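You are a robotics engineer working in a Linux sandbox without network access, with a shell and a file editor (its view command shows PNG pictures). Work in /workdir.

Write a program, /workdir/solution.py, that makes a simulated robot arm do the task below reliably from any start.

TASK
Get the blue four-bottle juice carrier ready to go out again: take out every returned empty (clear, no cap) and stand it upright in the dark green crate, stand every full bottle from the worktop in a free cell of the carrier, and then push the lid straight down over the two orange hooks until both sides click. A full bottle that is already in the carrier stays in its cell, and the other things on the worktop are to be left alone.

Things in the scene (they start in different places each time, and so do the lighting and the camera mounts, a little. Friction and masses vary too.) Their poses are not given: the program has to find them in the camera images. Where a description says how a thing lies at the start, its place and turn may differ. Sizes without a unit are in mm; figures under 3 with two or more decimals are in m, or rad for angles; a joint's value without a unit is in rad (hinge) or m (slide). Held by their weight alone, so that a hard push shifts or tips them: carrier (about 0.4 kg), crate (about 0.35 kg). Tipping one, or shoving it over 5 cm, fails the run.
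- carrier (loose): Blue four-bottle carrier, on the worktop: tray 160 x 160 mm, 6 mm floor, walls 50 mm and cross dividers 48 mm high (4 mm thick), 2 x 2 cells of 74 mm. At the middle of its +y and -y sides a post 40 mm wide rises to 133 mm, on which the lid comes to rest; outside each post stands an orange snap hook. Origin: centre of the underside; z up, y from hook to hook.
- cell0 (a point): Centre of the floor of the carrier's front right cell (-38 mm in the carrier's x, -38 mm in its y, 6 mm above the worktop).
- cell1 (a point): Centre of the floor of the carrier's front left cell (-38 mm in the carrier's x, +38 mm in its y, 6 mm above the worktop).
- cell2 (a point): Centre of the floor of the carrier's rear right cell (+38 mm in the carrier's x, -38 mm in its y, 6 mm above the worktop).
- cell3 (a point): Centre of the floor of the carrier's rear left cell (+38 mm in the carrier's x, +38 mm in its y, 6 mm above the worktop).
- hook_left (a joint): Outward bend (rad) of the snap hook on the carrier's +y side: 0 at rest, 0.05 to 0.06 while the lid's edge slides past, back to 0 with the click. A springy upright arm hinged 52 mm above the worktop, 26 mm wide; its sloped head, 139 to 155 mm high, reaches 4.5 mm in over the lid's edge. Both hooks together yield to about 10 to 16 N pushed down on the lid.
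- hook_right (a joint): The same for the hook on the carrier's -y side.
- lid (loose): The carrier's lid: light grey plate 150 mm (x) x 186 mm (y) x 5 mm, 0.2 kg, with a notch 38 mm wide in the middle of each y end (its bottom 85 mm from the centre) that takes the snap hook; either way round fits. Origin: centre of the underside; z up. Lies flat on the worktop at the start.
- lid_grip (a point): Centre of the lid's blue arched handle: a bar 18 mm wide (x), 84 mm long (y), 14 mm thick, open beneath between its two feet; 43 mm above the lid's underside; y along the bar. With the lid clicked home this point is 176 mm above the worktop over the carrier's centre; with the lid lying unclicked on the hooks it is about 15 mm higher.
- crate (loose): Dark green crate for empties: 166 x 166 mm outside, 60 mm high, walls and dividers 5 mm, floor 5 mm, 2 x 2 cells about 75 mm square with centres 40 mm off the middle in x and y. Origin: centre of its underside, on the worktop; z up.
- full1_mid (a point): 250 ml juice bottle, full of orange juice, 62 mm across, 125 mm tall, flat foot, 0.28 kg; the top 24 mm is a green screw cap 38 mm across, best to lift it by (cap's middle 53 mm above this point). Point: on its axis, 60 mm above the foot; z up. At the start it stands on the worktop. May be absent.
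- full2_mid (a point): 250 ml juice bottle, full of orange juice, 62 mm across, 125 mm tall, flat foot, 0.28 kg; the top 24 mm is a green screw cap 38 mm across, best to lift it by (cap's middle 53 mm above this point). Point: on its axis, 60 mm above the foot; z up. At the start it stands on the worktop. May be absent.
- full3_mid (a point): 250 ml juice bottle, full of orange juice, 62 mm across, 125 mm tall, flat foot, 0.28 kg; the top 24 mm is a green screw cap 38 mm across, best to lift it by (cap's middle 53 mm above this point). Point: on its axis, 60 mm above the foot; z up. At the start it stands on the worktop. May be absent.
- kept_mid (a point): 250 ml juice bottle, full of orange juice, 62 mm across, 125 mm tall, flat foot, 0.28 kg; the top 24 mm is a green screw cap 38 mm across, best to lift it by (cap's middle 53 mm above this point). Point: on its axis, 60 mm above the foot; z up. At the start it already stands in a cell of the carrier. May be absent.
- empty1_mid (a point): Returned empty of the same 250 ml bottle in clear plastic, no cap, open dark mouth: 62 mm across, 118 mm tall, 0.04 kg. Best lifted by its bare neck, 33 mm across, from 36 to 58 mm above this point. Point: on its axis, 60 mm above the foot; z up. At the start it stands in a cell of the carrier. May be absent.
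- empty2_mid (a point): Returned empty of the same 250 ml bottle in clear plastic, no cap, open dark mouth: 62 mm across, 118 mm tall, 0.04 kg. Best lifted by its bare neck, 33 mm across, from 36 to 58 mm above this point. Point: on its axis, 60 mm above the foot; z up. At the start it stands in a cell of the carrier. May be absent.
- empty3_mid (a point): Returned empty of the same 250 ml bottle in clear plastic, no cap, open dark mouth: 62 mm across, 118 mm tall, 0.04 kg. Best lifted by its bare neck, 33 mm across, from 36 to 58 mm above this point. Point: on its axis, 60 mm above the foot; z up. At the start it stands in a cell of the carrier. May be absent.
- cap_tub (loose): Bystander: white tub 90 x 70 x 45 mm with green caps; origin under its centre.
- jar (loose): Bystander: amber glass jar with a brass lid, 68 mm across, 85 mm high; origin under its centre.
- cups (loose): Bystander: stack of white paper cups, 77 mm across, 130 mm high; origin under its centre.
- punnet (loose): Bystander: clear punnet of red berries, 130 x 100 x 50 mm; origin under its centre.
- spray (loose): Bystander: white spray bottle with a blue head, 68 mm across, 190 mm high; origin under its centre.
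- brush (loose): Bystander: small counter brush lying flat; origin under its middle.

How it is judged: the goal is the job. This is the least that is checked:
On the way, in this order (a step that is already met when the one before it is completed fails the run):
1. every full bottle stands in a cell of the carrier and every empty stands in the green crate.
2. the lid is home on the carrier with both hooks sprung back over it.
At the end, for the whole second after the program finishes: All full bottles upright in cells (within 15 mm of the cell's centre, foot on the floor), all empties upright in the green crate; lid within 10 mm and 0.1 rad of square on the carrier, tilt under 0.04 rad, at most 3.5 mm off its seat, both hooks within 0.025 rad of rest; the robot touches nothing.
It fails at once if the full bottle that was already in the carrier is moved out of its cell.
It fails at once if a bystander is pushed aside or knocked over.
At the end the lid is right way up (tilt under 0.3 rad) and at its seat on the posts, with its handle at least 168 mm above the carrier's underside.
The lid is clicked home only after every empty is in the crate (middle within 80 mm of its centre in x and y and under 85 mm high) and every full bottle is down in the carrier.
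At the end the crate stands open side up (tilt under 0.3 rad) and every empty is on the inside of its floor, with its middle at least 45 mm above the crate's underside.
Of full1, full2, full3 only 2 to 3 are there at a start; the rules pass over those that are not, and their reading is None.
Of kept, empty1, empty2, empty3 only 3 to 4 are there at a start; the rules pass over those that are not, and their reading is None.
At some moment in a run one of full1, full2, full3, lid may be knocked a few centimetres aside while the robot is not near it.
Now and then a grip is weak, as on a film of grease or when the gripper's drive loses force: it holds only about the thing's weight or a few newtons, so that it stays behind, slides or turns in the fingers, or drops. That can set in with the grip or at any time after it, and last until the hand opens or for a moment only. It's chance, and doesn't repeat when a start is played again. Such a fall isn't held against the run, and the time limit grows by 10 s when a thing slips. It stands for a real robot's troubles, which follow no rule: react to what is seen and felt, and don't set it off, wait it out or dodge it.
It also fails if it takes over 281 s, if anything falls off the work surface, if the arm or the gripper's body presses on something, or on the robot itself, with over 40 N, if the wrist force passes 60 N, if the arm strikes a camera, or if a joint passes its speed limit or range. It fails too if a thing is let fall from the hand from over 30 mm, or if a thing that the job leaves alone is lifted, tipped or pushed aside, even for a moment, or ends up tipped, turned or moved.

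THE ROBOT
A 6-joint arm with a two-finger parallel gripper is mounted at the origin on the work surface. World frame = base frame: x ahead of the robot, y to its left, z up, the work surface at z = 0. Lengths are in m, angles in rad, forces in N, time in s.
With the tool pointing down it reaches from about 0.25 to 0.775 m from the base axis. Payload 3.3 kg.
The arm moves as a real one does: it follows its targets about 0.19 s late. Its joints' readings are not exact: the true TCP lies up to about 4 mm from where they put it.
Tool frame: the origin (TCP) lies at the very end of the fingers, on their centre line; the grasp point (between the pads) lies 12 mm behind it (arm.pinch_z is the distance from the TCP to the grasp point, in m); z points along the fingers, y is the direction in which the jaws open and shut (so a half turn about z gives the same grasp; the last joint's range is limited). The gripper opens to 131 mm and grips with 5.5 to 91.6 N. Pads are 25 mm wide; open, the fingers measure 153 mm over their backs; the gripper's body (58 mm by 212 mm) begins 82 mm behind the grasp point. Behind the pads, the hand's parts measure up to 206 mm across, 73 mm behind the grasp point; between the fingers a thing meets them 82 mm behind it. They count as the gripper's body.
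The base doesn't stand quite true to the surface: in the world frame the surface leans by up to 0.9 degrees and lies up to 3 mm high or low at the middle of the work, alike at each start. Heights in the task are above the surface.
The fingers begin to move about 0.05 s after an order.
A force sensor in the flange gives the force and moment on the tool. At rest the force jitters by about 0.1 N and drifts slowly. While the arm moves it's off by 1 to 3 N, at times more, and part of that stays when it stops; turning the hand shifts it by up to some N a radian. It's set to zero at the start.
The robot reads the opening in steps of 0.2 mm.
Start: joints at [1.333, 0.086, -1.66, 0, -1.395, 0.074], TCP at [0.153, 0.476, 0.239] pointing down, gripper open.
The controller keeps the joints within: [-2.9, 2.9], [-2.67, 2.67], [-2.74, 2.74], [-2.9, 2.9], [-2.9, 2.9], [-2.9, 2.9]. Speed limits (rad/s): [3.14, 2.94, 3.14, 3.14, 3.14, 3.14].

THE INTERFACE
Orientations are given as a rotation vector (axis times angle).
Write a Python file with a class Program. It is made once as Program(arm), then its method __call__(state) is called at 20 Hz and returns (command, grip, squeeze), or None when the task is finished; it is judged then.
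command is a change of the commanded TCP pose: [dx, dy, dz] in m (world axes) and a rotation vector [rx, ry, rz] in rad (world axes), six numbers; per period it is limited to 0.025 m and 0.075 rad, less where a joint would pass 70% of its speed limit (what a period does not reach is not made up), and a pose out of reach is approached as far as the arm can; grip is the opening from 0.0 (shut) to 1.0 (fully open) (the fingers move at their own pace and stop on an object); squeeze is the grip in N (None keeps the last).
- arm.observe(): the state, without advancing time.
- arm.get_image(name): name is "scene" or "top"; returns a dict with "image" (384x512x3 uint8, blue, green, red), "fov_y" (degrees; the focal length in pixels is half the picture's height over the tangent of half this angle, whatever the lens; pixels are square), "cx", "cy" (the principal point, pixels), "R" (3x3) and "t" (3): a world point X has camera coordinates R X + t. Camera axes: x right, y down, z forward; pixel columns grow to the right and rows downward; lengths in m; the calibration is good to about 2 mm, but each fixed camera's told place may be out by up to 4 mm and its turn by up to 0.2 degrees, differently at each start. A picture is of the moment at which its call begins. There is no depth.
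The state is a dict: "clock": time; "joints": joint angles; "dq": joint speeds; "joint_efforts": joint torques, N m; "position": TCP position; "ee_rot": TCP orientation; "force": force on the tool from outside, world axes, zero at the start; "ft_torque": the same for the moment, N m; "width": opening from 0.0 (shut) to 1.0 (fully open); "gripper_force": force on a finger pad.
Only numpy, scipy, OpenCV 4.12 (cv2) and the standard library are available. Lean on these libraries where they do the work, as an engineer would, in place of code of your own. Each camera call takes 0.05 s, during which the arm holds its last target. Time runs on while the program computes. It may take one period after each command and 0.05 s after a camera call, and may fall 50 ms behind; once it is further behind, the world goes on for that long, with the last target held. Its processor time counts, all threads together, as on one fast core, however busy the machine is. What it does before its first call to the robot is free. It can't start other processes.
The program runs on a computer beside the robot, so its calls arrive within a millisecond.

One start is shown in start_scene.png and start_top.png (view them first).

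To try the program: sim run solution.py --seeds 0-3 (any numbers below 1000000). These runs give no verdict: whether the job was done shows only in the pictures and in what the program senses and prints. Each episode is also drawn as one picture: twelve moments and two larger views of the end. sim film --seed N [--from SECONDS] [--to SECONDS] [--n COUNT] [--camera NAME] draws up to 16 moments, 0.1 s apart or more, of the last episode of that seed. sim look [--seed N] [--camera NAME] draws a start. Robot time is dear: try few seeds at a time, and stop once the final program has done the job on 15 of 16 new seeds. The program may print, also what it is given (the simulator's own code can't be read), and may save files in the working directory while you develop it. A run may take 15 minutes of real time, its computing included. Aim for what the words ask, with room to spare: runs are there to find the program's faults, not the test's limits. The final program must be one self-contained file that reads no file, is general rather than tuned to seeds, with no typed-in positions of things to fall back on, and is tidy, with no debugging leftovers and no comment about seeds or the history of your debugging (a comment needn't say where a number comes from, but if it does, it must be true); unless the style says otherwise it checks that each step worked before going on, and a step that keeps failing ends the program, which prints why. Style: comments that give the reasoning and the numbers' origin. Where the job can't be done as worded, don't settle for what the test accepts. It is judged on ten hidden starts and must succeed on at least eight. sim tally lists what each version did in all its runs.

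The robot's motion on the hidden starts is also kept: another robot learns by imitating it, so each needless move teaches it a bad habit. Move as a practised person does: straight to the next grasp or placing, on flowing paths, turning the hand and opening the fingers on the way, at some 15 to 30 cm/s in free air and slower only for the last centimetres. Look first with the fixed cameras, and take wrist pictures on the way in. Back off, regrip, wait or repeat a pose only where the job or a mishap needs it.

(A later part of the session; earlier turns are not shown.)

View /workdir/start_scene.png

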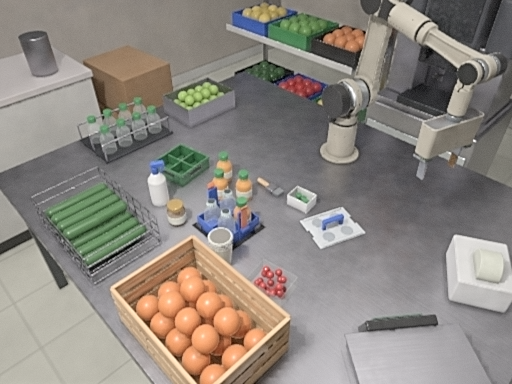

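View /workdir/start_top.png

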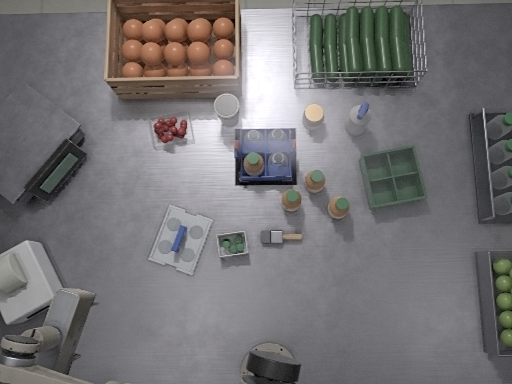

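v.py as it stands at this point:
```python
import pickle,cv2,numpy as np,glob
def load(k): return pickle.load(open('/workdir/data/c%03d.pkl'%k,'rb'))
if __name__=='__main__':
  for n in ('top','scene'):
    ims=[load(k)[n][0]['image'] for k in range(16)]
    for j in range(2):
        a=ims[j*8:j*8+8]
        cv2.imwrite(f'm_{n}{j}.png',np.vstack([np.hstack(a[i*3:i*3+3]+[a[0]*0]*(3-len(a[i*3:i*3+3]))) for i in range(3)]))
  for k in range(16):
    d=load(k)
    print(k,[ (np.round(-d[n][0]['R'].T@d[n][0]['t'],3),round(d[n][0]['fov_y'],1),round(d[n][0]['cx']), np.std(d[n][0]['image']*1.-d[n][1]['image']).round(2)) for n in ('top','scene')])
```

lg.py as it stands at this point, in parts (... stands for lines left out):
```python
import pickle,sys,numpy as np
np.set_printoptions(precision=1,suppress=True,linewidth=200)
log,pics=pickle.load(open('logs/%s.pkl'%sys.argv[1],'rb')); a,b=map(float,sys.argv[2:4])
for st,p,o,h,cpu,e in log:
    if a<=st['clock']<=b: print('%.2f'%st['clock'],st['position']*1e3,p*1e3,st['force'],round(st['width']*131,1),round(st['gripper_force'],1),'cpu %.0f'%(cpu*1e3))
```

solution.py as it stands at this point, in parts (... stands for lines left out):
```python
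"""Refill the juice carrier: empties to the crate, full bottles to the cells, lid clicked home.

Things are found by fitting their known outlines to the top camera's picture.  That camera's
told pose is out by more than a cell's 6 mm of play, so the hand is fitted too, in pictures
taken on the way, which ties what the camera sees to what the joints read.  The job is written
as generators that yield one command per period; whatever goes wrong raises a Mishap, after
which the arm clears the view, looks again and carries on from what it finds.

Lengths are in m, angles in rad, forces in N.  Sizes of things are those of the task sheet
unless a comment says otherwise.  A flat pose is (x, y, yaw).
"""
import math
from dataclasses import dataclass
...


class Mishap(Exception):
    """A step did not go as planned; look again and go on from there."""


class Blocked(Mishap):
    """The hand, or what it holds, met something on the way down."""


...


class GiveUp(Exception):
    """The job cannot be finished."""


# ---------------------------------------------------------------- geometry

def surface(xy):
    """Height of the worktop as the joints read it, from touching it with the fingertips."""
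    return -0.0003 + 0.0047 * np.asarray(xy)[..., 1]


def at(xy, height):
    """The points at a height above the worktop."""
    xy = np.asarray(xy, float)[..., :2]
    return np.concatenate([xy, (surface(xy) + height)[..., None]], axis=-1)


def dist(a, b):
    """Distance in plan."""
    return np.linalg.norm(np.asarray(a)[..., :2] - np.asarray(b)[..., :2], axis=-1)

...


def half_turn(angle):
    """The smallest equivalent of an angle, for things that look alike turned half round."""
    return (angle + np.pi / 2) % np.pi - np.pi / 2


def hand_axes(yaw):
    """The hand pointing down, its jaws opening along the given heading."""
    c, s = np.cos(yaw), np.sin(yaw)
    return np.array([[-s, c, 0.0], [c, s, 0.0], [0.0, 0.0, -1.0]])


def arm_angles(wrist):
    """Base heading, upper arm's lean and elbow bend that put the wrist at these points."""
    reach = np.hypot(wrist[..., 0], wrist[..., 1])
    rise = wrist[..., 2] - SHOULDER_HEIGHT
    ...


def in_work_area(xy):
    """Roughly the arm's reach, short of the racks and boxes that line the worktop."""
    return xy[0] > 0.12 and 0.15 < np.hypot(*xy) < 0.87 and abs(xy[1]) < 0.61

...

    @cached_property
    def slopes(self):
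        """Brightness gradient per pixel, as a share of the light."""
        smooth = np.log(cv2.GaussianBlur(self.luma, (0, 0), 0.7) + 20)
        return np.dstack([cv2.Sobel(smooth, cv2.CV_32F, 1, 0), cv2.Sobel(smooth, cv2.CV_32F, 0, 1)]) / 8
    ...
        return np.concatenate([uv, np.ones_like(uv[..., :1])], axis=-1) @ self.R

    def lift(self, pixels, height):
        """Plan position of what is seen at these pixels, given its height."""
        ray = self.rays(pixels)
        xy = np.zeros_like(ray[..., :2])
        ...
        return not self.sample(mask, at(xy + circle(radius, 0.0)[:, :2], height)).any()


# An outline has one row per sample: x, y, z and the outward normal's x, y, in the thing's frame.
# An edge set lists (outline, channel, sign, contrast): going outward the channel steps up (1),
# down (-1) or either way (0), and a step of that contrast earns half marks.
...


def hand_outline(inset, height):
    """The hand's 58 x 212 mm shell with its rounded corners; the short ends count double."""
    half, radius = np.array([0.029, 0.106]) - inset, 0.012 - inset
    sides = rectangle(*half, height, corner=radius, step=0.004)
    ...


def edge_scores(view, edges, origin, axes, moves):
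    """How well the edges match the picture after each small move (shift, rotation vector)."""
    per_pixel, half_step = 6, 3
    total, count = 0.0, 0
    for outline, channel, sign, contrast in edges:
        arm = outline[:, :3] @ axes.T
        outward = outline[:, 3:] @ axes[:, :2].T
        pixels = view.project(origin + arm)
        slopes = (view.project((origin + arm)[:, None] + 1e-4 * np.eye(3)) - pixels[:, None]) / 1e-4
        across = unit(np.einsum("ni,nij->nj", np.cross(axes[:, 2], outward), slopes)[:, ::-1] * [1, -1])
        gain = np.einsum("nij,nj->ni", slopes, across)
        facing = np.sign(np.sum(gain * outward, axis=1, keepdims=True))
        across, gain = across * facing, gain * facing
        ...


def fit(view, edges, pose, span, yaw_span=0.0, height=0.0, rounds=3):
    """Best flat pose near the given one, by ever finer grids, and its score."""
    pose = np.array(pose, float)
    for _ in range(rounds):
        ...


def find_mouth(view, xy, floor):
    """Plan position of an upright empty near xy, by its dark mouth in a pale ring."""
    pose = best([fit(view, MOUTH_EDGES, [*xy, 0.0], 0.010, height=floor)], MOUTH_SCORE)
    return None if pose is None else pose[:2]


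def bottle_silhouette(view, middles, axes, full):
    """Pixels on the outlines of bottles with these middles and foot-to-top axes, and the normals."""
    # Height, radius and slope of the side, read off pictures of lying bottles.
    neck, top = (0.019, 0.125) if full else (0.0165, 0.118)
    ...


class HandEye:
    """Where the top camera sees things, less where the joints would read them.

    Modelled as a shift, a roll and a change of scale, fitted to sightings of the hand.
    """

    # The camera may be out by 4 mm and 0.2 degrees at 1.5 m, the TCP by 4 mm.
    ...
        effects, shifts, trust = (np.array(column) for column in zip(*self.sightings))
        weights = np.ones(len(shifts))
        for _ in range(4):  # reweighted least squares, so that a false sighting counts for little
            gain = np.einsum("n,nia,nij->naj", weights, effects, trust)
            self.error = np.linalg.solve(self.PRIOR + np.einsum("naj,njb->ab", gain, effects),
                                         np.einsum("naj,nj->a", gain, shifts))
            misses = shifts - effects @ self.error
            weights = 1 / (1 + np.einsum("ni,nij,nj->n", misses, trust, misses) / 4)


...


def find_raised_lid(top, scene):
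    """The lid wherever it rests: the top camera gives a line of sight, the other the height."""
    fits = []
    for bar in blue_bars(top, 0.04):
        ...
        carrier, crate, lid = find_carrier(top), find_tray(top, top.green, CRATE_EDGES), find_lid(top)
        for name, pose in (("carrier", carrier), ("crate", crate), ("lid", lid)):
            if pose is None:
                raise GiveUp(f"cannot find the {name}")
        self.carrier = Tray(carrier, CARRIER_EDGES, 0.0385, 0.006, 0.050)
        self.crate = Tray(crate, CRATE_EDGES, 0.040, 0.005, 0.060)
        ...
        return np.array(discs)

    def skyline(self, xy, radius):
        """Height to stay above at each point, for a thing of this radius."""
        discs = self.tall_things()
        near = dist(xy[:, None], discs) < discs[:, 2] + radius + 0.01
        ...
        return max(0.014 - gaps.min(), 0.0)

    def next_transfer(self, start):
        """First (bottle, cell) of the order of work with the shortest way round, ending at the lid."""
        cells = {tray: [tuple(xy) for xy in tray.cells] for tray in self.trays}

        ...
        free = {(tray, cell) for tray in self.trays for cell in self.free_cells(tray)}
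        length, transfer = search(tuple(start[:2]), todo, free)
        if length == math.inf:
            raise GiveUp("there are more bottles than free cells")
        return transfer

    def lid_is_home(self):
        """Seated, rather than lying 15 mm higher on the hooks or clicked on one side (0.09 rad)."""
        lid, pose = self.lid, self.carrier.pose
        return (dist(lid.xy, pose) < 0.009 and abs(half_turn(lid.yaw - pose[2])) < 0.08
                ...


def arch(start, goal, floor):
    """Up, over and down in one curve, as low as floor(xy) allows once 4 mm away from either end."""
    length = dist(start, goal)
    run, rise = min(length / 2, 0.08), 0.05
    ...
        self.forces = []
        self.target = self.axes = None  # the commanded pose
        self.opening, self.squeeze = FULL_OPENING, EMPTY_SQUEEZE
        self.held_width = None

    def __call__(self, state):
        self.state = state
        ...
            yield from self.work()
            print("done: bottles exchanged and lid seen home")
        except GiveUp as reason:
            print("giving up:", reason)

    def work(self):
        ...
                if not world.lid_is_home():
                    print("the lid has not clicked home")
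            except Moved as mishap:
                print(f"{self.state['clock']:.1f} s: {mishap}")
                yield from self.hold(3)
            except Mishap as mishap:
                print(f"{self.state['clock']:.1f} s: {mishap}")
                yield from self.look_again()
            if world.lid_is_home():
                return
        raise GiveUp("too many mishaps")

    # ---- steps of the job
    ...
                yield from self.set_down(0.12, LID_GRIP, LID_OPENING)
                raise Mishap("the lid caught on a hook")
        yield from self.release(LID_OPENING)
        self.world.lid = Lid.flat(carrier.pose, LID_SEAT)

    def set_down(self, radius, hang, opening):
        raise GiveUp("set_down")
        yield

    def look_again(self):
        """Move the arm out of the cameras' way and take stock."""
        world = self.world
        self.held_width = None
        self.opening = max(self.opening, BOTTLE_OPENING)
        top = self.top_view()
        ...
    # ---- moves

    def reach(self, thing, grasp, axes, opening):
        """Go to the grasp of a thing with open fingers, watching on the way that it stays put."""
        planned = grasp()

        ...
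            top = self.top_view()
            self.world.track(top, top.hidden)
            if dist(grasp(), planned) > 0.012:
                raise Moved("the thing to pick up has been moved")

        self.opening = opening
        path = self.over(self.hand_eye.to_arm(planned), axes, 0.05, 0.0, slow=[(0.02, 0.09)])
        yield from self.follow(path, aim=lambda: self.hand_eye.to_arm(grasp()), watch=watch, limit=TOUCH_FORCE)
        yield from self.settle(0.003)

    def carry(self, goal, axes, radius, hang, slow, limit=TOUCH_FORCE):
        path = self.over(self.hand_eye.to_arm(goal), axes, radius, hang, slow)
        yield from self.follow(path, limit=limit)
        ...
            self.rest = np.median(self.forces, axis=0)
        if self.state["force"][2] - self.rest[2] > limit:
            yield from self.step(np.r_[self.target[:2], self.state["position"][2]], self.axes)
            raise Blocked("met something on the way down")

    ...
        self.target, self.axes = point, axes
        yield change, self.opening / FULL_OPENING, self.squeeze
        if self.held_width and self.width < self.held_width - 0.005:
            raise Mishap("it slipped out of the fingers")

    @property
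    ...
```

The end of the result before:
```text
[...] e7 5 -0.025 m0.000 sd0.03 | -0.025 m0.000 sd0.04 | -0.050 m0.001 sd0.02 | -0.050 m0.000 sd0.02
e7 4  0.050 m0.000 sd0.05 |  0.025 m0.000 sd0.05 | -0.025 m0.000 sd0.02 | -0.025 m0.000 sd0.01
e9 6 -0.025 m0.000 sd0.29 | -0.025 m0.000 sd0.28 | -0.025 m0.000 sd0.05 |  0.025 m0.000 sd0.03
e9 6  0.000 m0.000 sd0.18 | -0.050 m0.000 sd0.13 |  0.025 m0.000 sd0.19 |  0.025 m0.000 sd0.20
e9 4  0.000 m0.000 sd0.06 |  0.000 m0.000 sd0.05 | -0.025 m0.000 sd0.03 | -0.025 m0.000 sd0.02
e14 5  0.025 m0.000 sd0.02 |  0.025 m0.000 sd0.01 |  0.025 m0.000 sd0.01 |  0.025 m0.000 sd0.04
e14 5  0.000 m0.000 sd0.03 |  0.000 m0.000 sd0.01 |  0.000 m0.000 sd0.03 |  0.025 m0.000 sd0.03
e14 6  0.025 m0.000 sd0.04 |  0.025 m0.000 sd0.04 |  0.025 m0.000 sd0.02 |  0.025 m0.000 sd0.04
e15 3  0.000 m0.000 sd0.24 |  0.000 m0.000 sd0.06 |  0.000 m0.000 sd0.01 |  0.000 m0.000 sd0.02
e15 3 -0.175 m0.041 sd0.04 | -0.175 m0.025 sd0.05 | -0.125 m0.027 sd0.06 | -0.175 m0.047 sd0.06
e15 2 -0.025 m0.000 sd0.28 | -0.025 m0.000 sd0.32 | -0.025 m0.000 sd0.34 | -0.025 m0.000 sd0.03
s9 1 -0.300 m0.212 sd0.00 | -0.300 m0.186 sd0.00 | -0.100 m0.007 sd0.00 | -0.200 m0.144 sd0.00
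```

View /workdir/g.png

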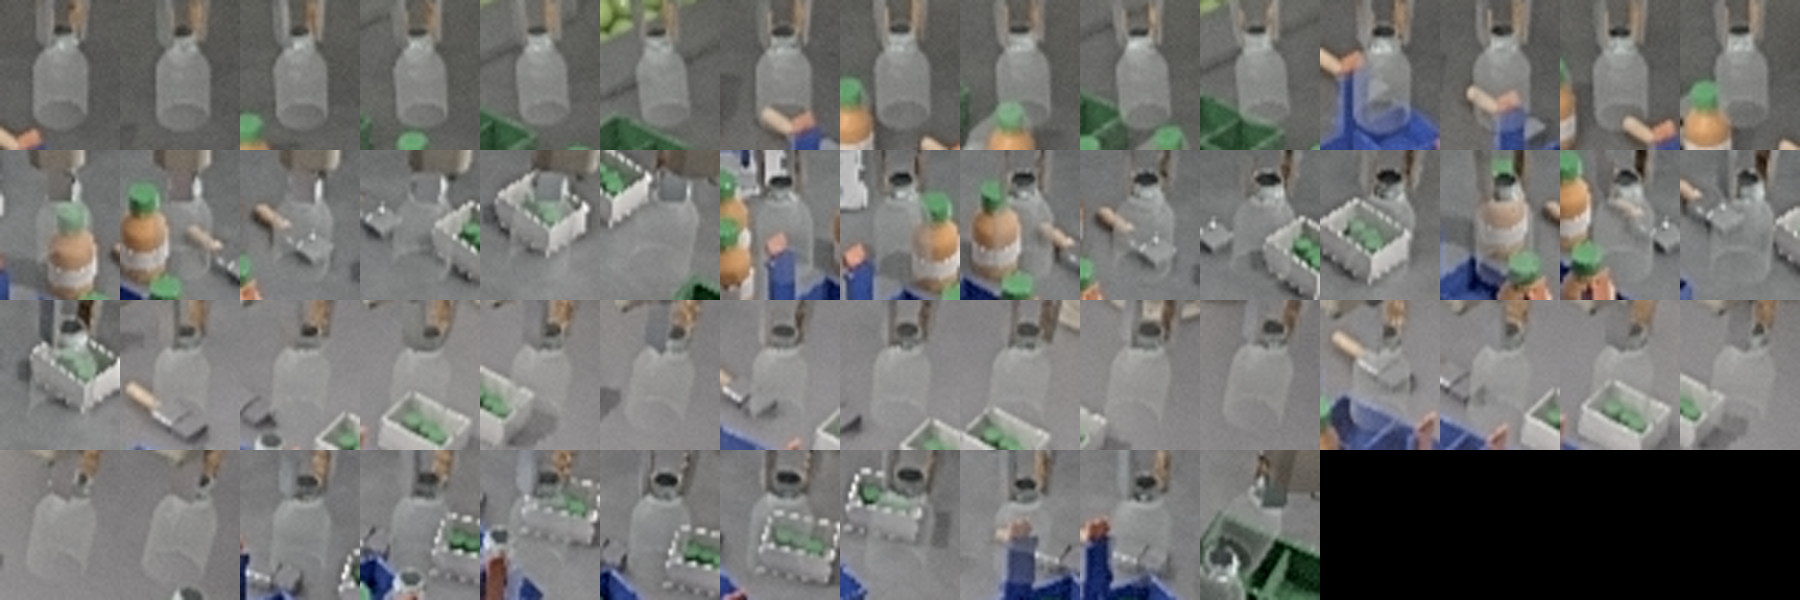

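```bash
cd /workdir; cp solution.py v1.py; cat > solution.py <<'E'
"""Refill the juice carrier: empties to the crate, full bottles to the cells, lid clicked home.

Things are found by fitting their known outlines to the top camera's picture.  That camera's
told pose can be out by more than a cell's 6 mm of play, so the hand is fitted too, in pictures
taken on the way, which ties what the camera sees to what the joints read.  The job is written
as generators that yield one command per period; whatever goes wrong raises a Mishap, after
which the arm clears the view, looks again and carries on from what it finds.

Lengths are in m, angles in rad, forces in N.  Sizes of things are those of the task sheet
unless a comment says otherwise.  A flat pose is (x, y, yaw); "axes" are rotation matrices.
"""
import math
from dataclasses import dataclass
from functools import cached_property

import cv2
import numpy as np
from scipy.spatial.transform import Rotation

cv2.setNumThreads(1)

PERIOD = 0.05
FULL_OPENING = 0.131
PINCH = 0.012  # from the fingertips (the TCP) back to the grasp point
UP = np.array([0.0, 0.0, 1.0])
QUADRANTS = np.array([[-1, -1], [-1, 1], [1, -1], [1, 1]])

# Arm geometry, fitted to logged joint and TCP readings; the wrist length is read off pictures.
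UPPER_ARM, FOREARM, SIDE_OFFSET = 0.392, 0.473, 0.037
WRIST_LENGTH, SHOULDER_HEIGHT = 0.375, 0.306

BOTTLE_RADIUS, BOTTLE_MIDDLE = 0.031, 0.060
CAP_MIDDLE = 0.116      # where a cap's colour centres: between its middle and its brighter top face
BOTTLE_GRIP = 0.104     # fingertips above the foot: pads on the cap or neck, 8 mm off the shoulder
LID_GRIP = 0.031        # fingertips above the lid's underside: grasp point mid-handle
LID_RADIUS, LID_SEAT, HOOK_TOP = 0.120, 0.133, 0.155
SPRAY_TOP = 0.190
CLUTTER_TOP = 0.131     # a bottle in a cell; only the hooks, the spray and a raised lid are taller
HEADROOM = 0.016

BOTTLE_OPENING = 0.060  # 11 mm each side of a cap, and still clear of the next cell's bottle
BODY_OPENING = 0.084    # the same gaps round a bottle's body
LID_OPENING = 0.070
# Contact with this arm is stiff and it answers 0.2 s late, so a bottle's grip is the fuse: firm
# enough to carry, light enough to slide before the wrist's limit.  The firm grip is for what
# must not pivot between the pads: the lid on the hooks, and a level bottle held by its end.
EMPTY_SQUEEZE, FULL_SQUEEZE, FIRM_SQUEEZE = 10.0, 16.0, 40.0
TOUCH_FORCE = 7.0       # twice the force sensor's error in motion
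SEAT_FORCE = 25.0       # well over the hooks' 16 N plus the lid's 2 N weight

CRUISE, ACCELERATION, TURN_RATE = 0.27, 0.8, 0.95
MAX_LEAN = 0.85         # of the hand, beyond which its body gets too near the worktop
MAX_ROUNDS = 10


class Mishap(Exception):
    """A step did not go as planned; look again and go on from there."""


class Blocked(Mishap):
    """The hand, or what it holds, met something on the way down."""


class WeakGrip(Mishap):
    """The pads press less than they were told to."""


class GiveUp(Exception):
    """The job cannot be finished."""


# ---------------------------------------------------------------- geometry

def surface(xy):
    """Height of the worktop as the joints read it, from touching it with the fingertips."""
    return -0.0003 + 0.0047 * np.asarray(xy)[..., 1]


def at(xy, height):
    """The points at a height above the worktop."""
    xy = np.asarray(xy, float)[..., :2]
    return np.concatenate([xy, (surface(xy) + height)[..., None]], axis=-1)


def turn(yaw):
    c, s = np.cos(yaw), np.sin(yaw)
    return np.array([[c, -s], [s, c]])


def rotation(vector):
    return Rotation.from_rotvec(vector).as_matrix()


def yawed(yaw):
    return rotation(np.multiply.outer(yaw, UP))


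def aligning(a, b):
    """The least rotation that takes direction a to direction b."""
    return Rotation.align_vectors([b], [a])[0].as_matrix()


def place(pose, local):
    return np.asarray(local) @ turn(pose[2]).T + pose[:2]


def dist(a, b):
    """Distance in plan."""
    return np.linalg.norm(np.asarray(a)[..., :2] - np.asarray(b)[..., :2], axis=-1)


def unit(v):
    return v / np.linalg.norm(v, axis=-1, keepdims=True)


def grid(*axes):
    return np.stack(np.meshgrid(*axes, indexing="ij"), axis=-1)


def ring(radius, count=24):
    angle = np.arange(count) * 2 * np.pi / count
    return radius * np.c_[np.cos(angle), np.sin(angle)]


def half_turn(angle):
    """The smallest equivalent of an angle, for things that look alike turned half round."""
    return (angle + np.pi / 2) % np.pi - np.pi / 2


def hand_axes(yaw):
    """The hand pointing down, its jaws opening along the given heading."""
    c, s = np.cos(yaw), np.sin(yaw)
    return np.array([[-s, c, 0.0], [c, s, 0.0], [0.0, 0.0, -1.0]])


def jaw_yaw(axes):
    return np.arctan2(axes[1, 1], axes[0, 1])


def either_way(axes):
    """The two hand attitudes that give the same grasp."""
    return [axes, axes * [-1, -1, 1]]


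def arm_angles(wrist):
    """Base heading, upper arm's lean and elbow bend that put the wrist at these points."""
    reach = np.hypot(wrist[..., 0], wrist[..., 1])
    rise = wrist[..., 2] - SHOULDER_HEIGHT
    base = np.arctan2(wrist[..., 1], wrist[..., 0]) + SIDE_OFFSET / reach
    cosine = (reach ** 2 + rise ** 2 - UPPER_ARM ** 2 - FOREARM ** 2) / (2 * UPPER_ARM * FOREARM)
    bend = np.arccos(np.clip(cosine, -1, 1))
    lean = np.arctan2(reach, rise) - np.arctan2(FOREARM * np.sin(bend), UPPER_ARM + FOREARM * np.cos(bend))
    return np.stack([base, lean, bend], axis=-1)


def joint_angles(points, axes):
    """All six joints, up to sign, for each of a run of TCP poses."""
    arm = arm_angles(points - axes[:, :, 2] * WRIST_LENGTH)
    forearm = Rotation.from_euler("ZY", np.c_[arm[:, 0], arm[:, 1] + arm[:, 2]])
    return np.c_[arm, (forearm.inv() * Rotation.from_matrix(axes * [-1, -1, 1])).as_euler("ZYZ")]


def within_range(joints):
    """Inside the joint limits, and clear of the stretched elbow and the straight wrist."""
    return np.all((joints > [-2.7, -2.5, 0.3, -2.0, 0.3, -2.7]) & (joints < [2.7, 2.5, 2.6, 2.0, 2.7, 2.7]))


def in_work_area(xy):
    """Roughly the arm's reach, short of the racks and boxes that line the worktop."""
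    return xy[0] > 0.05 and 0.15 < np.hypot(xy[0], xy[1]) < 0.87 and abs(xy[1]) < 0.61


# ---------------------------------------------------------------- pictures

class View:
    """One picture: its projection, and colour channels scaled so that the worktop is grey 100."""

    def __init__(self, shot, shift=(0.0, 0.0)):
        image = shot["image"]
        self.R, self.t = shot["R"], shot["t"]
        self.eye = -self.R.T @ self.t
        self.focal = image.shape[0] / 2 / np.tan(np.radians(shot["fov_y"]) / 2)
        self.centre = np.array([shot["cx"], shot["cy"]]) + shift
        worktop = at(grid(np.linspace(0.25, 0.75, 15), np.linspace(-0.5, 0.5, 30)), 0.0)
        grey = np.median(self.sample(image, worktop), axis=(0, 1))
        b, g, r = (channel * np.float32(100.0 / level) for channel, level in zip(cv2.split(image), grey))
        self.b, self.g = b, g
        self.luma = 0.114 * b + 0.587 * g + 0.299 * r
        self.warmth = r - b
        self.greenness = g - (r + b) / 2  # near zero for grey and for juice alike
        # Hues as a share of the light, which is blurred about as much as the cameras blur colour.
        light = cv2.GaussianBlur(self.luma, (0, 0), 1.3) + 15
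        self.green = (g - np.maximum(r, b)) / light
        self.blue = (b - np.maximum(r, g)) / light
        self.orange = np.minimum(r - g, (r - b) / 2) / light
        self.hidden = np.zeros(self.luma.shape, np.uint8)  # pixels that the arm covers

    @cached_property
    def slopes(self):
        """Brightness gradient per pixel, as a share of the light."""
        smooth = np.log(cv2.GaussianBlur(self.luma, (0, 0), 0.7) + 20)
        return np.dstack([cv2.Sobel(smooth, cv2.CV_32F, 1, 0), cv2.Sobel(smooth, cv2.CV_32F, 0, 1)]) / 8

    def project(self, points):
        q = points @ self.R.T + self.t
        return self.centre + self.focal * q[..., :2] / q[..., 2:]

    def lift(self, pixels, height):
        """Plan position of what is seen at these pixels, given its height."""
        uv = (np.asarray(pixels) - self.centre) / self.focal
        ray = np.concatenate([uv, np.ones_like(uv[..., :1])], axis=-1) @ self.R
        xy = np.zeros_like(uv)
        for _ in range(2):
            xy = self.eye[:2] + ray[..., :2] * ((surface(xy) + height - self.eye[2]) / ray[..., 2])[..., None]
        return xy

    def regauge(self, xy, assumed, height):
        """Plan position of something first placed at an assumed height, given its true height."""
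        return self.lift(self.project(at(xy, assumed)), height)

    @staticmethod
    def read(channel, pixels):
        flat = pixels.astype(np.float32).reshape(-1, pixels.shape[-2], 2)
        values = cv2.remap(channel, flat, None, cv2.INTER_LINEAR, borderMode=cv2.BORDER_REPLICATE)
        return values.reshape(pixels.shape[:-1] + channel.shape[2:])

    def sample(self, channel, points):
        return self.read(channel, self.project(points))

    def blobs(self, mask, height, least, most=np.inf):
        """Plan positions of the pixels of each patch in the work area, largest patch first."""
        _, labels, stats, _ = cv2.connectedComponentsWithStats(mask.astype(np.uint8))
        found = []
        for label, (x, y, w, h, area) in enumerate(stats):
            if label and least <= area <= most:
                xy = self.lift(np.argwhere(labels[y:y + h, x:x + w] == label)[:, ::-1] + [x, y], height)
                if in_work_area(xy.mean(axis=0)):
                    found.append(xy)
        return sorted(found, key=len, reverse=True)

    def mask(self, solids):
        """The pixels covered by convex solids, each given by its corners."""
        mask = np.zeros(self.luma.shape, np.uint8)
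        for corners in solids:
            cv2.fillConvexPoly(mask, cv2.convexHull(self.project(corners).round().astype(np.int32)), 255)
        return mask

    def sees(self, xy, height, radius):
        """Whether a level disc is wholly in view."""
        return not self.sample(self.hidden, at(xy + np.vstack([ring(radius), [0, 0]]), height)).any()

    def visible(self, edges, origin, axes, hidden=None):
        """The parts of an edge set that are in view; None if these are under a quarter of it."""
        hidden = self.hidden if hidden is None else hidden
        parts = [(outline[self.sample(hidden, origin + outline[:, :3] @ axes.T) == 0], *rest) for outline, *rest in edges]
        enough = sum(len(part[0]) for part in parts) > sum(len(edge[0]) for edge in edges) / 4
        return [part for part in parts if len(part[0])] if enough else None


def box(origin, axes, *sides):
    return origin + grid(*sides).reshape(-1, 3) @ axes.T


def arm_solids(tcp, axes):
    """The arm as boxes, sized from pictures with a little to spare: hand and fingers first."""
    wrist = tcp - axes[:, 2] * WRIST_LENGTH
    base, lean, _ = arm_angles(wrist)
    plane = yawed(base)
    shoulder = plane @ [0.0, -SIDE_OFFSET, SHOULDER_HEIGHT]
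    elbow = shoulder + plane @ [np.sin(lean), 0.0, np.cos(lean)] * UPPER_ARM

    def bar(start, end, *sides):
        return np.vstack([box(start, plane, *sides), box(end, plane, *sides)])

    return [box(tcp, axes, (-0.036, 0.036), (-0.113, 0.113), (-0.085, -0.21)),
            box(tcp, axes, (-0.016, 0.016), (-0.046, 0.046), (0.0, -0.09)),
            box(tcp, axes, (-0.032, 0.032), (-0.032, 0.032), (-0.21, -0.34)),
            box(wrist, plane, (-0.045, 0.045), (-0.015, 0.17), (-0.045, 0.045)),
            bar(wrist, elbow, (-0.02, 0.02), (0.04, 0.09), (-0.03, 0.04)),
            bar(0.6 * wrist + 0.4 * elbow, elbow, (-0.02, 0.02), (0.0, 0.11), (-0.04, 0.05)),
            box(elbow, plane, (-0.07, 0.07), (0.0, 0.22), (-0.06, 0.06)),
            bar(shoulder, elbow, (-0.05, 0.05), (0.09, 0.15), (-0.05, 0.05))]


# ---------------------------------------------------------------- fitting outlines

# An outline has one row per sample: x, y, z and the outward normal's x, y, in the thing's frame.
# An edge set lists (outline, channel, sign, contrast): going outward the channel steps up (1),
# down (-1) or either way (0), and a step of that contrast earns half marks.

def rectangle(half_x, half_y, height, centre=(0, 0), corner=0.004, step=0.006):
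    def spread(half):
        return np.linspace(corner - half, half - corner, int(2 * (half - corner) / step) + 2)

    rows = []
    for side in (-1, 1):
        rows += [(side * half_x, y, height, side, 0) for y in spread(half_y)]
        rows += [(x, side * half_y, height, 0, side) for x in spread(half_x)]
    return np.array(rows) + [*centre, 0, 0, 0]


def circle(radius, height, centre=(0, 0), count=24):
    return np.c_[centre + ring(radius, count), np.full(count, height), ring(1.0, count)]


def cell_rims(pitch, half, height):
    return np.vstack([rectangle(half, half, height, q * pitch) for q in QUADRANTS])


def notched_plate():
    plate = rectangle(0.075, 0.093, 0.005)
    plate[np.abs(plate[:, 0]) < 0.019, 1] *= 0.085 / 0.093
    return plate


def hand_outline(inset, height):
    """The hand's 58 x 212 mm shell with its rounded corners; the short ends count double."""
    half, radius = np.array([0.029, 0.106]) - inset, 0.012 - inset
    sides = rectangle(*half, height, corner=radius, step=0.004)
    corners = [circle(radius, height, q * (half - radius), 16) for q in QUADRANTS]
    return np.vstack([sides, sides[sides[:, 3] == 0]]
                     + [c[(c[:, 3:] * q > 0.1).all(axis=1)] for c, q in zip(corners, QUADRANTS)])


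# Measured in pictures: the black mat fixed under the carrier, the lid's four grey discs, the
# dark mouth of an empty, and the heights above the TCP of the hand's shell and its grey top.
CARRIER_EDGES = [(cell_rims(0.039, 0.037, 0.049), "b", 1, 15),
                 (rectangle(0.080, 0.080, 0.050), "b", -1, 15),
                 (rectangle(0.095, 0.0995, 0.001, step=0.003), "luma", 1, 30)]
CRATE_EDGES = [(cell_rims(0.04025, 0.03775, 0.060), "g", 1, 10),
               (rectangle(0.083, 0.083, 0.060), "greenness", -1, 5)]
LID_EDGES = [(notched_plate(), "luma", 0, 15),
             (np.vstack([circle(0.021, 0.005, q * 0.038) for q in QUADRANTS]), "luma", 1, 5),
             (rectangle(0.009, 0.042, 0.047, corner=0.002, step=0.003), "warmth", 1, 15)]
MOUTH_EDGES = [(circle(0.0125, 0.118), "luma", 1, 15)]
HAND_TOP, HAND_SHELL, HAND_SHELL_BOTTOM = hand_outline(0.0035, 0.206), hand_outline(0.0, 0.205), 0.1045

# Scores (0 to 1) between what the real things and what their look-alikes reach in pictures.
TRAY_SCORE, LID_SCORE, MOUTH_SCORE, STRAY_SCORE = 0.18, 0.30, 0.48, 0.40


def edge_scores(view, edges, origin, axes, moves):
    """How well the edges match the picture after each small move (shift, rotation vector).

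    The picture is read once along each sample's normal; a move only picks from that profile.
    """
    per_pixel, half_step = 6, 3
    total, count = 0.0, 0
    for outline, channel, sign, contrast in edges:
        arm = outline[:, :3] @ axes.T
        outward = outline[:, 3:] @ axes[:, :2].T
        pixels = view.project(origin + arm)
        jacobian = (view.project((origin + arm)[:, None] + 1e-4 * np.eye(3)) - pixels[:, None]) / 1e-4
        across = unit(np.einsum("ni,nij->nj", np.cross(axes[:, 2], outward), jacobian)[:, ::-1] * [1, -1])
        gain = np.einsum("nij,nj->ni", jacobian, across)
        facing = np.sign(np.sum(gain * outward, axis=1, keepdims=True))
        across, gain = across * facing, gain * facing
        shifts = moves @ (np.c_[gain, np.cross(arm, gain)].T * per_pixel)
        reach = int(np.abs(shifts).max()) + half_step + 1
        offsets = np.arange(-reach, reach + 1) / per_pixel
        profile = view.read(getattr(view, channel), pixels[:, None] + across[:, None] * offsets[:, None])
        step = profile[:, 2 * half_step:] - profile[:, :-2 * half_step]
        step = step * sign if sign else np.abs(step)
        response = step / (np.abs(step) + contrast)
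        index = (shifts + (reach - half_step + 0.5)).astype(np.intp) + np.arange(len(outline)) * response.shape[1]
        total = total + response.ravel()[index].sum(axis=1)
        count += len(outline)
    return total / count


def flat_moves(span, yaw_span=0.0, count=11):
    shifts = np.linspace(-span, span, count)
    yaws = np.linspace(-yaw_span, yaw_span, 7) if yaw_span else [0.0]
    return grid(shifts, shifts, [0.0], [0.0], [0.0], yaws).reshape(-1, 6)


def fit(view, edges, pose, span, yaw_span=0.0, height=0.0, rounds=3):
    """Best flat pose near the given one, by ever finer grids, and its score."""
    pose = np.array(pose, float)
    for _ in range(rounds):
        moves = flat_moves(span, yaw_span)
        scores = edge_scores(view, edges, at(pose, height), yawed(pose[2]), moves)
        pose += moves[scores.argmax(), [0, 1, 5]]
        span, yaw_span = span / 3, yaw_span / 3
    return pose, scores.max()


def fit_in_space(score, origin, axes, spreads):
    """Refine a pose by ever narrower sampling of score(origin, axes, moves)."""
    draws = np.random.default_rng(0).normal(size=(500, 6)) * spreads
    for shrink in 0.7 ** np.arange(7):
        scores = score(origin, axes, draws * shrink)
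        move = draws[np.argsort(scores)[-10:]].mean(axis=0) * shrink
        origin, axes = origin + move[:3], rotation(move[3:]) @ axes
    return (origin, axes), scores.max()


def best(fits, least=-np.inf):
    """Of (pose, score) pairs the highest-scoring pose, if that is good enough."""
    pose, score = max(fits, key=lambda found: found[1], default=(None, -np.inf))
    return pose if score > least else None


def bottle_silhouette(view, middles, axes, full):
    """Pixels on the outlines of bottles with these middles and foot-to-top axes, and the normals."""
    # Height, radius and slope of the side, read off pictures of lying bottles.
    neck, top = (0.019, 0.125) if full else (0.0165, 0.118)
    side = [(z, BOTTLE_RADIUS, 0.0) for z in np.linspace(0.005, 0.065, 7)]
    side += [(0.073, 0.030, -0.3), (0.080, 0.027, -0.6), (0.088, 0.0215, -0.7), (0.103, neck, 0.0), (0.113, neck, 0.0)]
    z, radius, slope = np.array(side + [(0.0, BOTTLE_RADIUS, 0.0)] * 3 + [(top, neck, 0.0)] * 2).T
    pixels = view.project(middles)
    along = (view.project(middles + 1e-3 * axes) - pixels) / 1e-3
    size = radius * view.focal / (middles @ view.R[2] + view.t[2])[:, None]
    end_on = np.abs(np.sum(axes * unit(middles - view.eye), axis=1, keepdims=True)) + 1e-3
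    # Each cross-section appears as an ellipse; `phase` is the sine of where the outline touches it.
    phase = np.clip(-slope * end_on / np.sqrt(np.maximum(1 - end_on ** 2, 1e-3)), -1, 1)
    phase[:, len(side):] = -0.5, -0.85, -0.98, 0.7, 0.97  # round the foot and the top
    girth = np.sqrt(1 - phase ** 2)
    ahead = unit(along + 1e-9)[:, None]
    spine = pixels[:, None] + (z - BOTTLE_MIDDLE)[:, None] * along[:, None] + (size * end_on * phase)[..., None] * ahead
    points, normals = [], []
    for across in (ahead[..., ::-1] * [1, -1], ahead[..., ::-1] * [-1, 1]):
        points.append(spine + (size * girth)[..., None] * across)
        normals.append(unit((phase / end_on)[..., None] * ahead + girth[..., None] * across))
    return np.hstack(points), np.hstack(normals)


def bottle_scores(view, first, middles, axes, full):
    """Evidence for bottles at these poses that were not there in the camera's first picture."""
    middles, axes = np.broadcast_arrays(middles, axes)
    points, normals = bottle_silhouette(view, middles, axes, full)

    def edge(picture):
        slope = picture.read(picture.slopes, points)
        return np.sum(slope * normals, axis=2) ** 2 / (np.sum(slope ** 2, axis=2) + 0.03 ** 2)

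    evidence = np.where(view.read(view.hidden, points) > 0, 0.2, edge(view) * (1 - 0.7 * edge(first))).mean(axis=1)
    if not full:
        return evidence
    # A full one also has juice just inside its outline, below and above the label, and a green cap.
    step = view.read(view.orange, points - 2 * normals) - view.read(view.orange, points + 2 * normals)
    colours = [view.sample(channel, (middles + z * axes)[:, None])[:, 0] > 0.06
               for channel, z in ((view.orange, -0.052), (view.orange, 0.015), (view.green, 0.055))]
    return 0.5 * evidence + 0.4 * np.clip(step / 0.15, -1, 1).mean(axis=1) + 0.2 * np.mean(colours, axis=0)


# ---------------------------------------------------------------- finding things

@dataclass(eq=False)
class Tray:
    pose: np.ndarray
    edges: list
    pitch: float
    floor: float
    rim: float

    @property
    def cells(self):
        return place(self.pose, QUADRANTS * self.pitch)


@dataclass(eq=False)
class Bottle:
    """A bottle standing on the worktop, or in a cell of a tray."""
    full: bool
    xy: np.ndarray
    tray: Tray = None
    cell: int = None

    @property
    def floor(self):
        return self.tray.floor if self.tray else 0.0

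    @property
    def marks(self):
        """A colour, and points on the thing that show it."""
        return "green", at(self.xy + ring(0.009, 6), np.tile([0.110, 0.122], 3))


@dataclass(eq=False)
class Stray:
    """A bottle that has fallen over; axis points from its foot to its top."""
    full: bool
    middle: np.ndarray
    axis: np.ndarray


@dataclass(eq=False)
class Lid:
    origin: np.ndarray
    axes: np.ndarray

    @classmethod
    def flat(cls, pose, height=0.0):
        return cls(at(pose, height), yawed(pose[2]))

    @property
    def xy(self):
        return self.origin[:2]

    @property
    def yaw(self):
        return np.arctan2(self.axes[1, 0], self.axes[0, 0])

    @property
    def height(self):
        return self.origin[2] - surface(self.xy)

    @property
    def tilt(self):
        return np.arccos(min(self.axes[2, 2], 1.0))

    @property
    def on_worktop(self):
        return self.height < 0.005 and self.tilt < 0.06

    @property
    def marks(self):
        return "blue", box(self.origin, self.axes, [0.0], np.linspace(-0.035, 0.035, 6), [0.045])


def find_tray(view, colour, edges):
    fits = []
    for patch in view.blobs(colour > 0.08, 0.045, 600)[:2]:
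        centre = cv2.minAreaRect(patch.astype(np.float32))[0]
        rough = [fit(view, edges, [*centre, yaw], 0.018, 0.09, rounds=1) for yaw in np.radians(np.arange(-40, 41, 10))]
        fits.append(fit(view, edges, best(rough), 0.006, 0.04))
    return best(fits, TRAY_SCORE)


def find_carrier(view):
    pose = find_tray(view, view.blue, CARRIER_EDGES)
    if pose is not None:  # the tray is square; the orange hooks tell which way it stands
        heads = np.array([[0.0, 0.087], [0.0, -0.087]])
        orange = [view.sample(view.orange, at(place(pose, heads @ turn(a)), 0.148)).min() for a in (0, np.pi / 2)]
        pose[2] += np.pi / 2 * np.argmax(orange)
    return pose


def blue_bars(view):
    """Flat poses, y along each, of the small blue patches, taken at the height of the lid's handle."""
    poses = []
    for patch in view.blobs(view.blue > 0.07, 0.04, 25, 600):
        across = np.linalg.eigh(np.cov(patch.T))[1][:, 0]
        poses.append(np.array([*patch.mean(axis=0), np.arctan2(across[1], across[0])]))
    return poses


def find_lid(view):
    """Flat pose of the lid, taken to lie on the worktop."""
    return best([fit(view, LID_EDGES, bar, 0.012, 0.12) for bar in blue_bars(view)], LID_SCORE)


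def find_lid_in_space(top, scene):
    """The lid wherever it rests: the top camera gives a line of sight, the other the height."""
    def score(origin, axes, moves):
        return sum(edge_scores(view, LID_EDGES, origin, axes, moves) for view in (top, scene)) / 2

    nudges = np.random.default_rng(0).normal(size=(60, 6)) * np.repeat([0.003, 0.06], 3)
    fits = []
    for tilts in (np.zeros((1, 2)), np.vstack([ring(0.25, 6), ring(0.5, 10)])):
        for bar in blue_bars(top):
            rough = []
            for height in np.arange(0.04, 0.21, 0.008):
                handle = at(top.regauge(bar, 0.04, height), height)
                for tilt in tilts:
                    axes = yawed(bar[2]) @ rotation([*tilt, 0.0])
                    origin = handle - 0.04 * axes[:, 2]
                    rough.append(((origin, axes), score(origin, axes, nudges).max()))
            fits += [fit_in_space(score, *pose, np.repeat([0.003, 0.06], 3))
                     for pose, _ in sorted(rough, key=lambda found: found[1])[-2:]]
        if best(fits, LID_SCORE + 0.15):  # clearly found lying about level
            break
    pose = best(fits, LID_SCORE)
    if pose is None:
        return None
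    lid = Lid(*pose)
    return Lid.flat(fit(top, LID_EDGES, [*lid.xy, lid.yaw], 0.004, 0.03)[0]) if lid.on_worktop else lid


def find_caps(view):
    """Plan positions of the full bottles in plain view, taken to stand on the worktop."""
    caps = []
    for patch in view.blobs(view.green > 0.08, CAP_MIDDLE, 45, 260):
        square = patch.mean(axis=0) + grid(*[np.linspace(-0.03, 0.03, 31)] * 2)
        green = view.sample(view.greenness, at(square, CAP_MIDDLE))
        weight = np.clip(green / max(np.percentile(green, 90), 1.0) * 2.5 - 0.75, 1e-9, 1)
        xy = np.average(square.reshape(-1, 2), axis=0, weights=weight.ravel())
        # Juice round the near side tells a bottle from the loose caps in the tub.
        juice = np.mean(view.sample(view.orange, at(xy + ring(0.024), 0.085)) > 0.06)
        if juice > 0.3 and view.sees(xy, CAP_MIDDLE, 0.03):
            caps.append(xy)
    return caps


def find_mouth(view, xy, floor):
    """Plan position of an upright empty near xy, by its dark mouth in a pale ring."""
    pose = best([fit(view, MOUTH_EDGES, [*xy, 0.0], 0.010, height=floor)], MOUTH_SCORE)
    return None if pose is None else pose[:2]


def find_stray(views, firsts, full, taken):
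    """A bottle in any attitude where none was at the start, from the top and scene pictures.

    taken marks the pixels of the top picture that are accounted for.
    """
    def score(middles, axes):
        return sum(bottle_scores(view, first, middles, axes, full) for view, first in zip(views, firsts)) / 2

    def moved_score(middle, frame, moves):
        return score(middle + moves[:, :3], rotation(moves[:, 3:]) @ frame[:, 2])

    # From above, try every heading wherever there are edges that were not there before.
    top, first_top = views[0], firsts[0]
    fresh = np.linalg.norm(top.slopes, axis=2) - np.linalg.norm(first_top.slopes, axis=2) > 0.015
    likely = (cv2.blur(np.float32(fresh & (taken == 0)), (25, 25)) > 0.06) & (taken == 0)
    if full:
        likely &= cv2.dilate(top.orange, np.ones((15, 15))) > 0.06
    spots = [xy for xy in top.lift(np.argwhere(likely[::2, ::2])[:, ::-1] * 2, BOTTLE_RADIUS) if in_work_area(xy)]
    if not spots:
        return None
    spots = at(spots, BOTTLE_RADIUS)
    headings = np.c_[ring(1.0), np.zeros(24)]
    attitudes = np.vstack([headings * np.cos(rise) + UP * np.sin(rise) for rise in np.linspace(-1.5, 1.5, 11)])
    promise = np.max([bottle_scores(top, first_top, spots, heading, full) for heading in headings], axis=0)
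    fits = []
    for _ in range(12):
        spot = spots[promise.argmax()]
        promise[dist(spots, spot) < 0.02] = 0
        # Lying on the worktop is the likeliest rest and gets a head start.
        heading = headings[score(spot, headings).argmax()]
        pose, value = fit_in_space(moved_score, spot, aligning(UP, heading), [0.005, 0.005, 0, 0, 0, 0.15])
        fits.append((pose, value + 0.03))
        # Otherwise slide along the top camera's line of sight, trying every attitude.
        rough = []
        for height in np.arange(BOTTLE_RADIUS, 0.14, 0.008):
            middle = at(top.regauge(spot, BOTTLE_RADIUS, height), height)
            scores = score(middle, attitudes)
            rough.append(((middle, aligning(UP, attitudes[scores.argmax()])), scores.max()))
        fits.append(fit_in_space(moved_score, *best(rough), np.repeat([0.005, 0.15], 3)))
    pose = best(fits, STRAY_SCORE)
    return None if pose is None else Stray(full, pose[0], pose[1][:, 2])


class HandEye:
    """Where the top camera sees things, less where the joints would read them.

    Modelled as a shift, a roll and a change of scale, fitted to sightings of the hand.
    """

    # The camera may be out by 4 mm and by 0.2 degrees at 1.5 m, and the TCP by 4 mm.
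    PRIOR = np.diag(1 / np.array([0.005, 0.005, 0.002, 0.002]) ** 2)

    def __init__(self):
        self.sightings = []
        self.error = np.zeros(4)

    @staticmethod
    def effect(xy):
        return np.array([[1.0, 0.0, -xy[1], xy[0] - 0.5], [0.0, 1.0, xy[0] - 0.5, xy[1]]])

    def offset(self, point):
        return np.r_[self.effect(point) @ self.error, 0.0]

    def to_arm(self, point):
        return point - self.offset(point)

    def to_camera(self, point):
        return point + self.offset(point)

    def sight(self, view, tcp, axes):
        frame = yawed(jaw_yaw(axes) - np.pi / 2)
        shell = HAND_SHELL.copy()
        # On the side facing the camera the silhouette is the shell's lower edge.
        facing = np.sum(shell[:, 3:] * ((view.eye - tcp) @ frame - shell[:, :3])[:, :2], axis=1) > 0
        shell[facing, 2] = HAND_SHELL_BOTTOM
        # The shell is beige, its top and most of the background grey; brightness can step either way.
        edges = [(HAND_TOP, "warmth", 1, 4), (shell, "warmth", -1, 4), (HAND_TOP, "luma", 0, 15), (shell, "luma", 0, 15)]
        edges = view.visible(edges, tcp, frame, view.mask(arm_solids(tcp, axes)[2:]))
        if edges is None:
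            return
        moves = flat_moves(0.016, count=33)
        scores = edge_scores(view, edges, tcp, frame, moves)
        # The spread of the near-best shifts says in which direction this sighting is sure.
        weights = np.exp((scores - scores.max()) / 0.012)
        shift = np.average(moves[:, :2], axis=0, weights=weights)
        cover = np.cov(moves[:, :2].T, aweights=weights, ddof=0) + np.eye(2) * 0.001 ** 2
        self.sightings.append((self.effect(tcp), shift, np.linalg.inv(cover)))
        effects, shifts, trust = (np.array(column) for column in zip(*self.sightings))
        weights = np.ones(len(shifts))
        for _ in range(4):  # reweighted least squares, so that a false sighting counts for little
            gain = np.einsum("n,nia,nij->naj", weights, effects, trust)
            self.error = np.linalg.solve(self.PRIOR + np.einsum("naj,njb->ab", gain, effects),
                                         np.einsum("naj,nj->a", gain, shifts))
            misses = shifts - effects @ self.error
            weights = 1 / (1 + np.einsum("ni,nij,nj->n", misses, trust, misses) / 4)


# ---------------------------------------------------------------- what is where

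class World:
    """The things on the worktop, in the top camera's coordinates.  What the hand holds is left out."""

    def __init__(self, top, scene):
        carrier, crate, lid = find_carrier(top), find_tray(top, top.green, CRATE_EDGES), find_lid(top)
        for name, pose in (("carrier", carrier), ("crate", crate), ("lid", lid)):
            if pose is None:
                raise GiveUp(f"cannot find the {name}")
        self.carrier = Tray(carrier, CARRIER_EDGES, 0.0385, 0.006, 0.050)
        self.crate = Tray(crate, CRATE_EDGES, 0.040, 0.005, 0.060)
        self.trays = self.carrier, self.crate
        self.lid = Lid.flat(lid)
        self.sprays = [top.regauge(bar, 0.04, SPRAY_TOP - 0.015) for bar in blue_bars(top)
                       if dist(bar, lid) > 0.05 and dist(bar, carrier) > 0.13]
        self.bottles = self.upright_bottles(top)
        self.stock = {full: self.count(full) for full in (True, False)}
        # The pixel shift that makes the scene camera agree with the top one.
        shifts = [scene.project(at(fit(scene, edges, pose, 0.025)[0], 0.0)) - scene.project(at(pose, 0.0))
                  for edges, pose in ((CARRIER_EDGES, carrier), (CRATE_EDGES, crate), (LID_EDGES, lid))]
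        self.scene_shift = np.median(shifts, axis=0)
        scene.centre += self.scene_shift
        self.first_views = top, scene
        self.surveyed_scene = scene

    def count(self, full):
        return sum(bottle.full == full for bottle in self.bottles)

    def missing(self):
        """The kinds of bottle (full or not) of which one is not accounted for."""
        return [full for full in (True, False) if self.count(full) < self.stock[full]]

    def home(self, bottle):
        return self.carrier if bottle.full else self.crate

    def lid_on_carrier(self):
        """Square over the hooks, whether clicked or not."""
        lid, pose = self.lid, self.carrier.pose
        return (lid is not None and dist(lid.xy, pose) < 0.012 and abs(half_turn(lid.yaw - pose[2])) < 0.08
                and lid.height > LID_SEAT - 0.008)

    def lid_is_home(self):
        """Seated, rather than lying 15 mm higher on the hooks or clicked on one side (0.09 rad)."""
        return self.lid_on_carrier() and self.lid.height < LID_SEAT + 0.005 and self.lid.tilt < 0.045

    # ---- keeping it up to date

    def upright_bottles(self, top):
        bottles = [Bottle(True, xy) for xy in find_caps(top)]
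        for tray in self.trays:
            for cell, centre in enumerate(tray.cells):
                capped = next((bottle for bottle in bottles if dist(bottle.xy, centre) < 0.014), None)
                if capped:
                    capped.xy = top.regauge(capped.xy, CAP_MIDDLE, CAP_MIDDLE + tray.floor)
                    capped.tray, capped.cell = tray, cell
                elif top.sees(centre, 0.124, 0.025) and (xy := find_mouth(top, centre, tray.floor)) is not None:
                    bottles.append(Bottle(False, xy, tray, cell))
        return bottles

    def refit_trays(self, top, span):
        for tray in self.trays:
            edges = top.visible(tray.edges, at(tray.pose, 0.0), yawed(tray.pose[2]))
            if edges and (pose := best([fit(top, edges, tray.pose, span, 5 * span)], TRAY_SCORE)) is not None:
                tray.pose = pose

    def survey(self, top, scene):
        """Find anew all that is in view; what is not is taken to be where it was."""
        self.surveyed_scene = scene
        if self.lid is None or not self.lid.on_worktop:
            self.lid = find_lid_in_space(top, scene)
        elif top.sees(self.lid.xy, 0.04, 0.07):
            pose = find_lid(top)
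            self.lid = None if pose is None else Lid.flat(pose)
        if self.lid and not self.lid.on_worktop:
            top.hidden |= top.mask([box(self.lid.origin, self.lid.axes, (-0.078, 0.078), (-0.096, 0.096), (0.0, 0.005))])
        self.refit_trays(top, 0.015)

        def known(bottle, others):
            return any(dist(bottle.xy, other.xy) < 0.012 and bottle.full == other.full for other in others)

        def stands(bottle):
            """From above, a lying bottle's cap can pass for a standing one's; not from the side."""
            colour, points = bottle.marks
            return np.mean(scene.sample(getattr(scene, colour), points + bottle.floor * UP) > 0.08) > 0.6

        seen = [b for b in self.upright_bottles(top) if not b.full or known(b, self.bottles) or stands(b)]
        for bottle in self.bottles:
            if known(bottle, seen):
                continue
            if not bottle.full and not bottle.tray and (xy := find_mouth(top, bottle.xy, 0.0)) is not None:
                seen.append(Bottle(False, xy))
            elif not top.sees(bottle.xy, CAP_MIDDLE + bottle.floor, 0.035):
                seen.append(bottle)
        self.bottles = seen

    def track(self, top):
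        """Follow the full bottles and the lid, any of which may be knocked aside."""
        caps = find_caps(top)
        fulls = [bottle for bottle in self.bottles if bottle.full]
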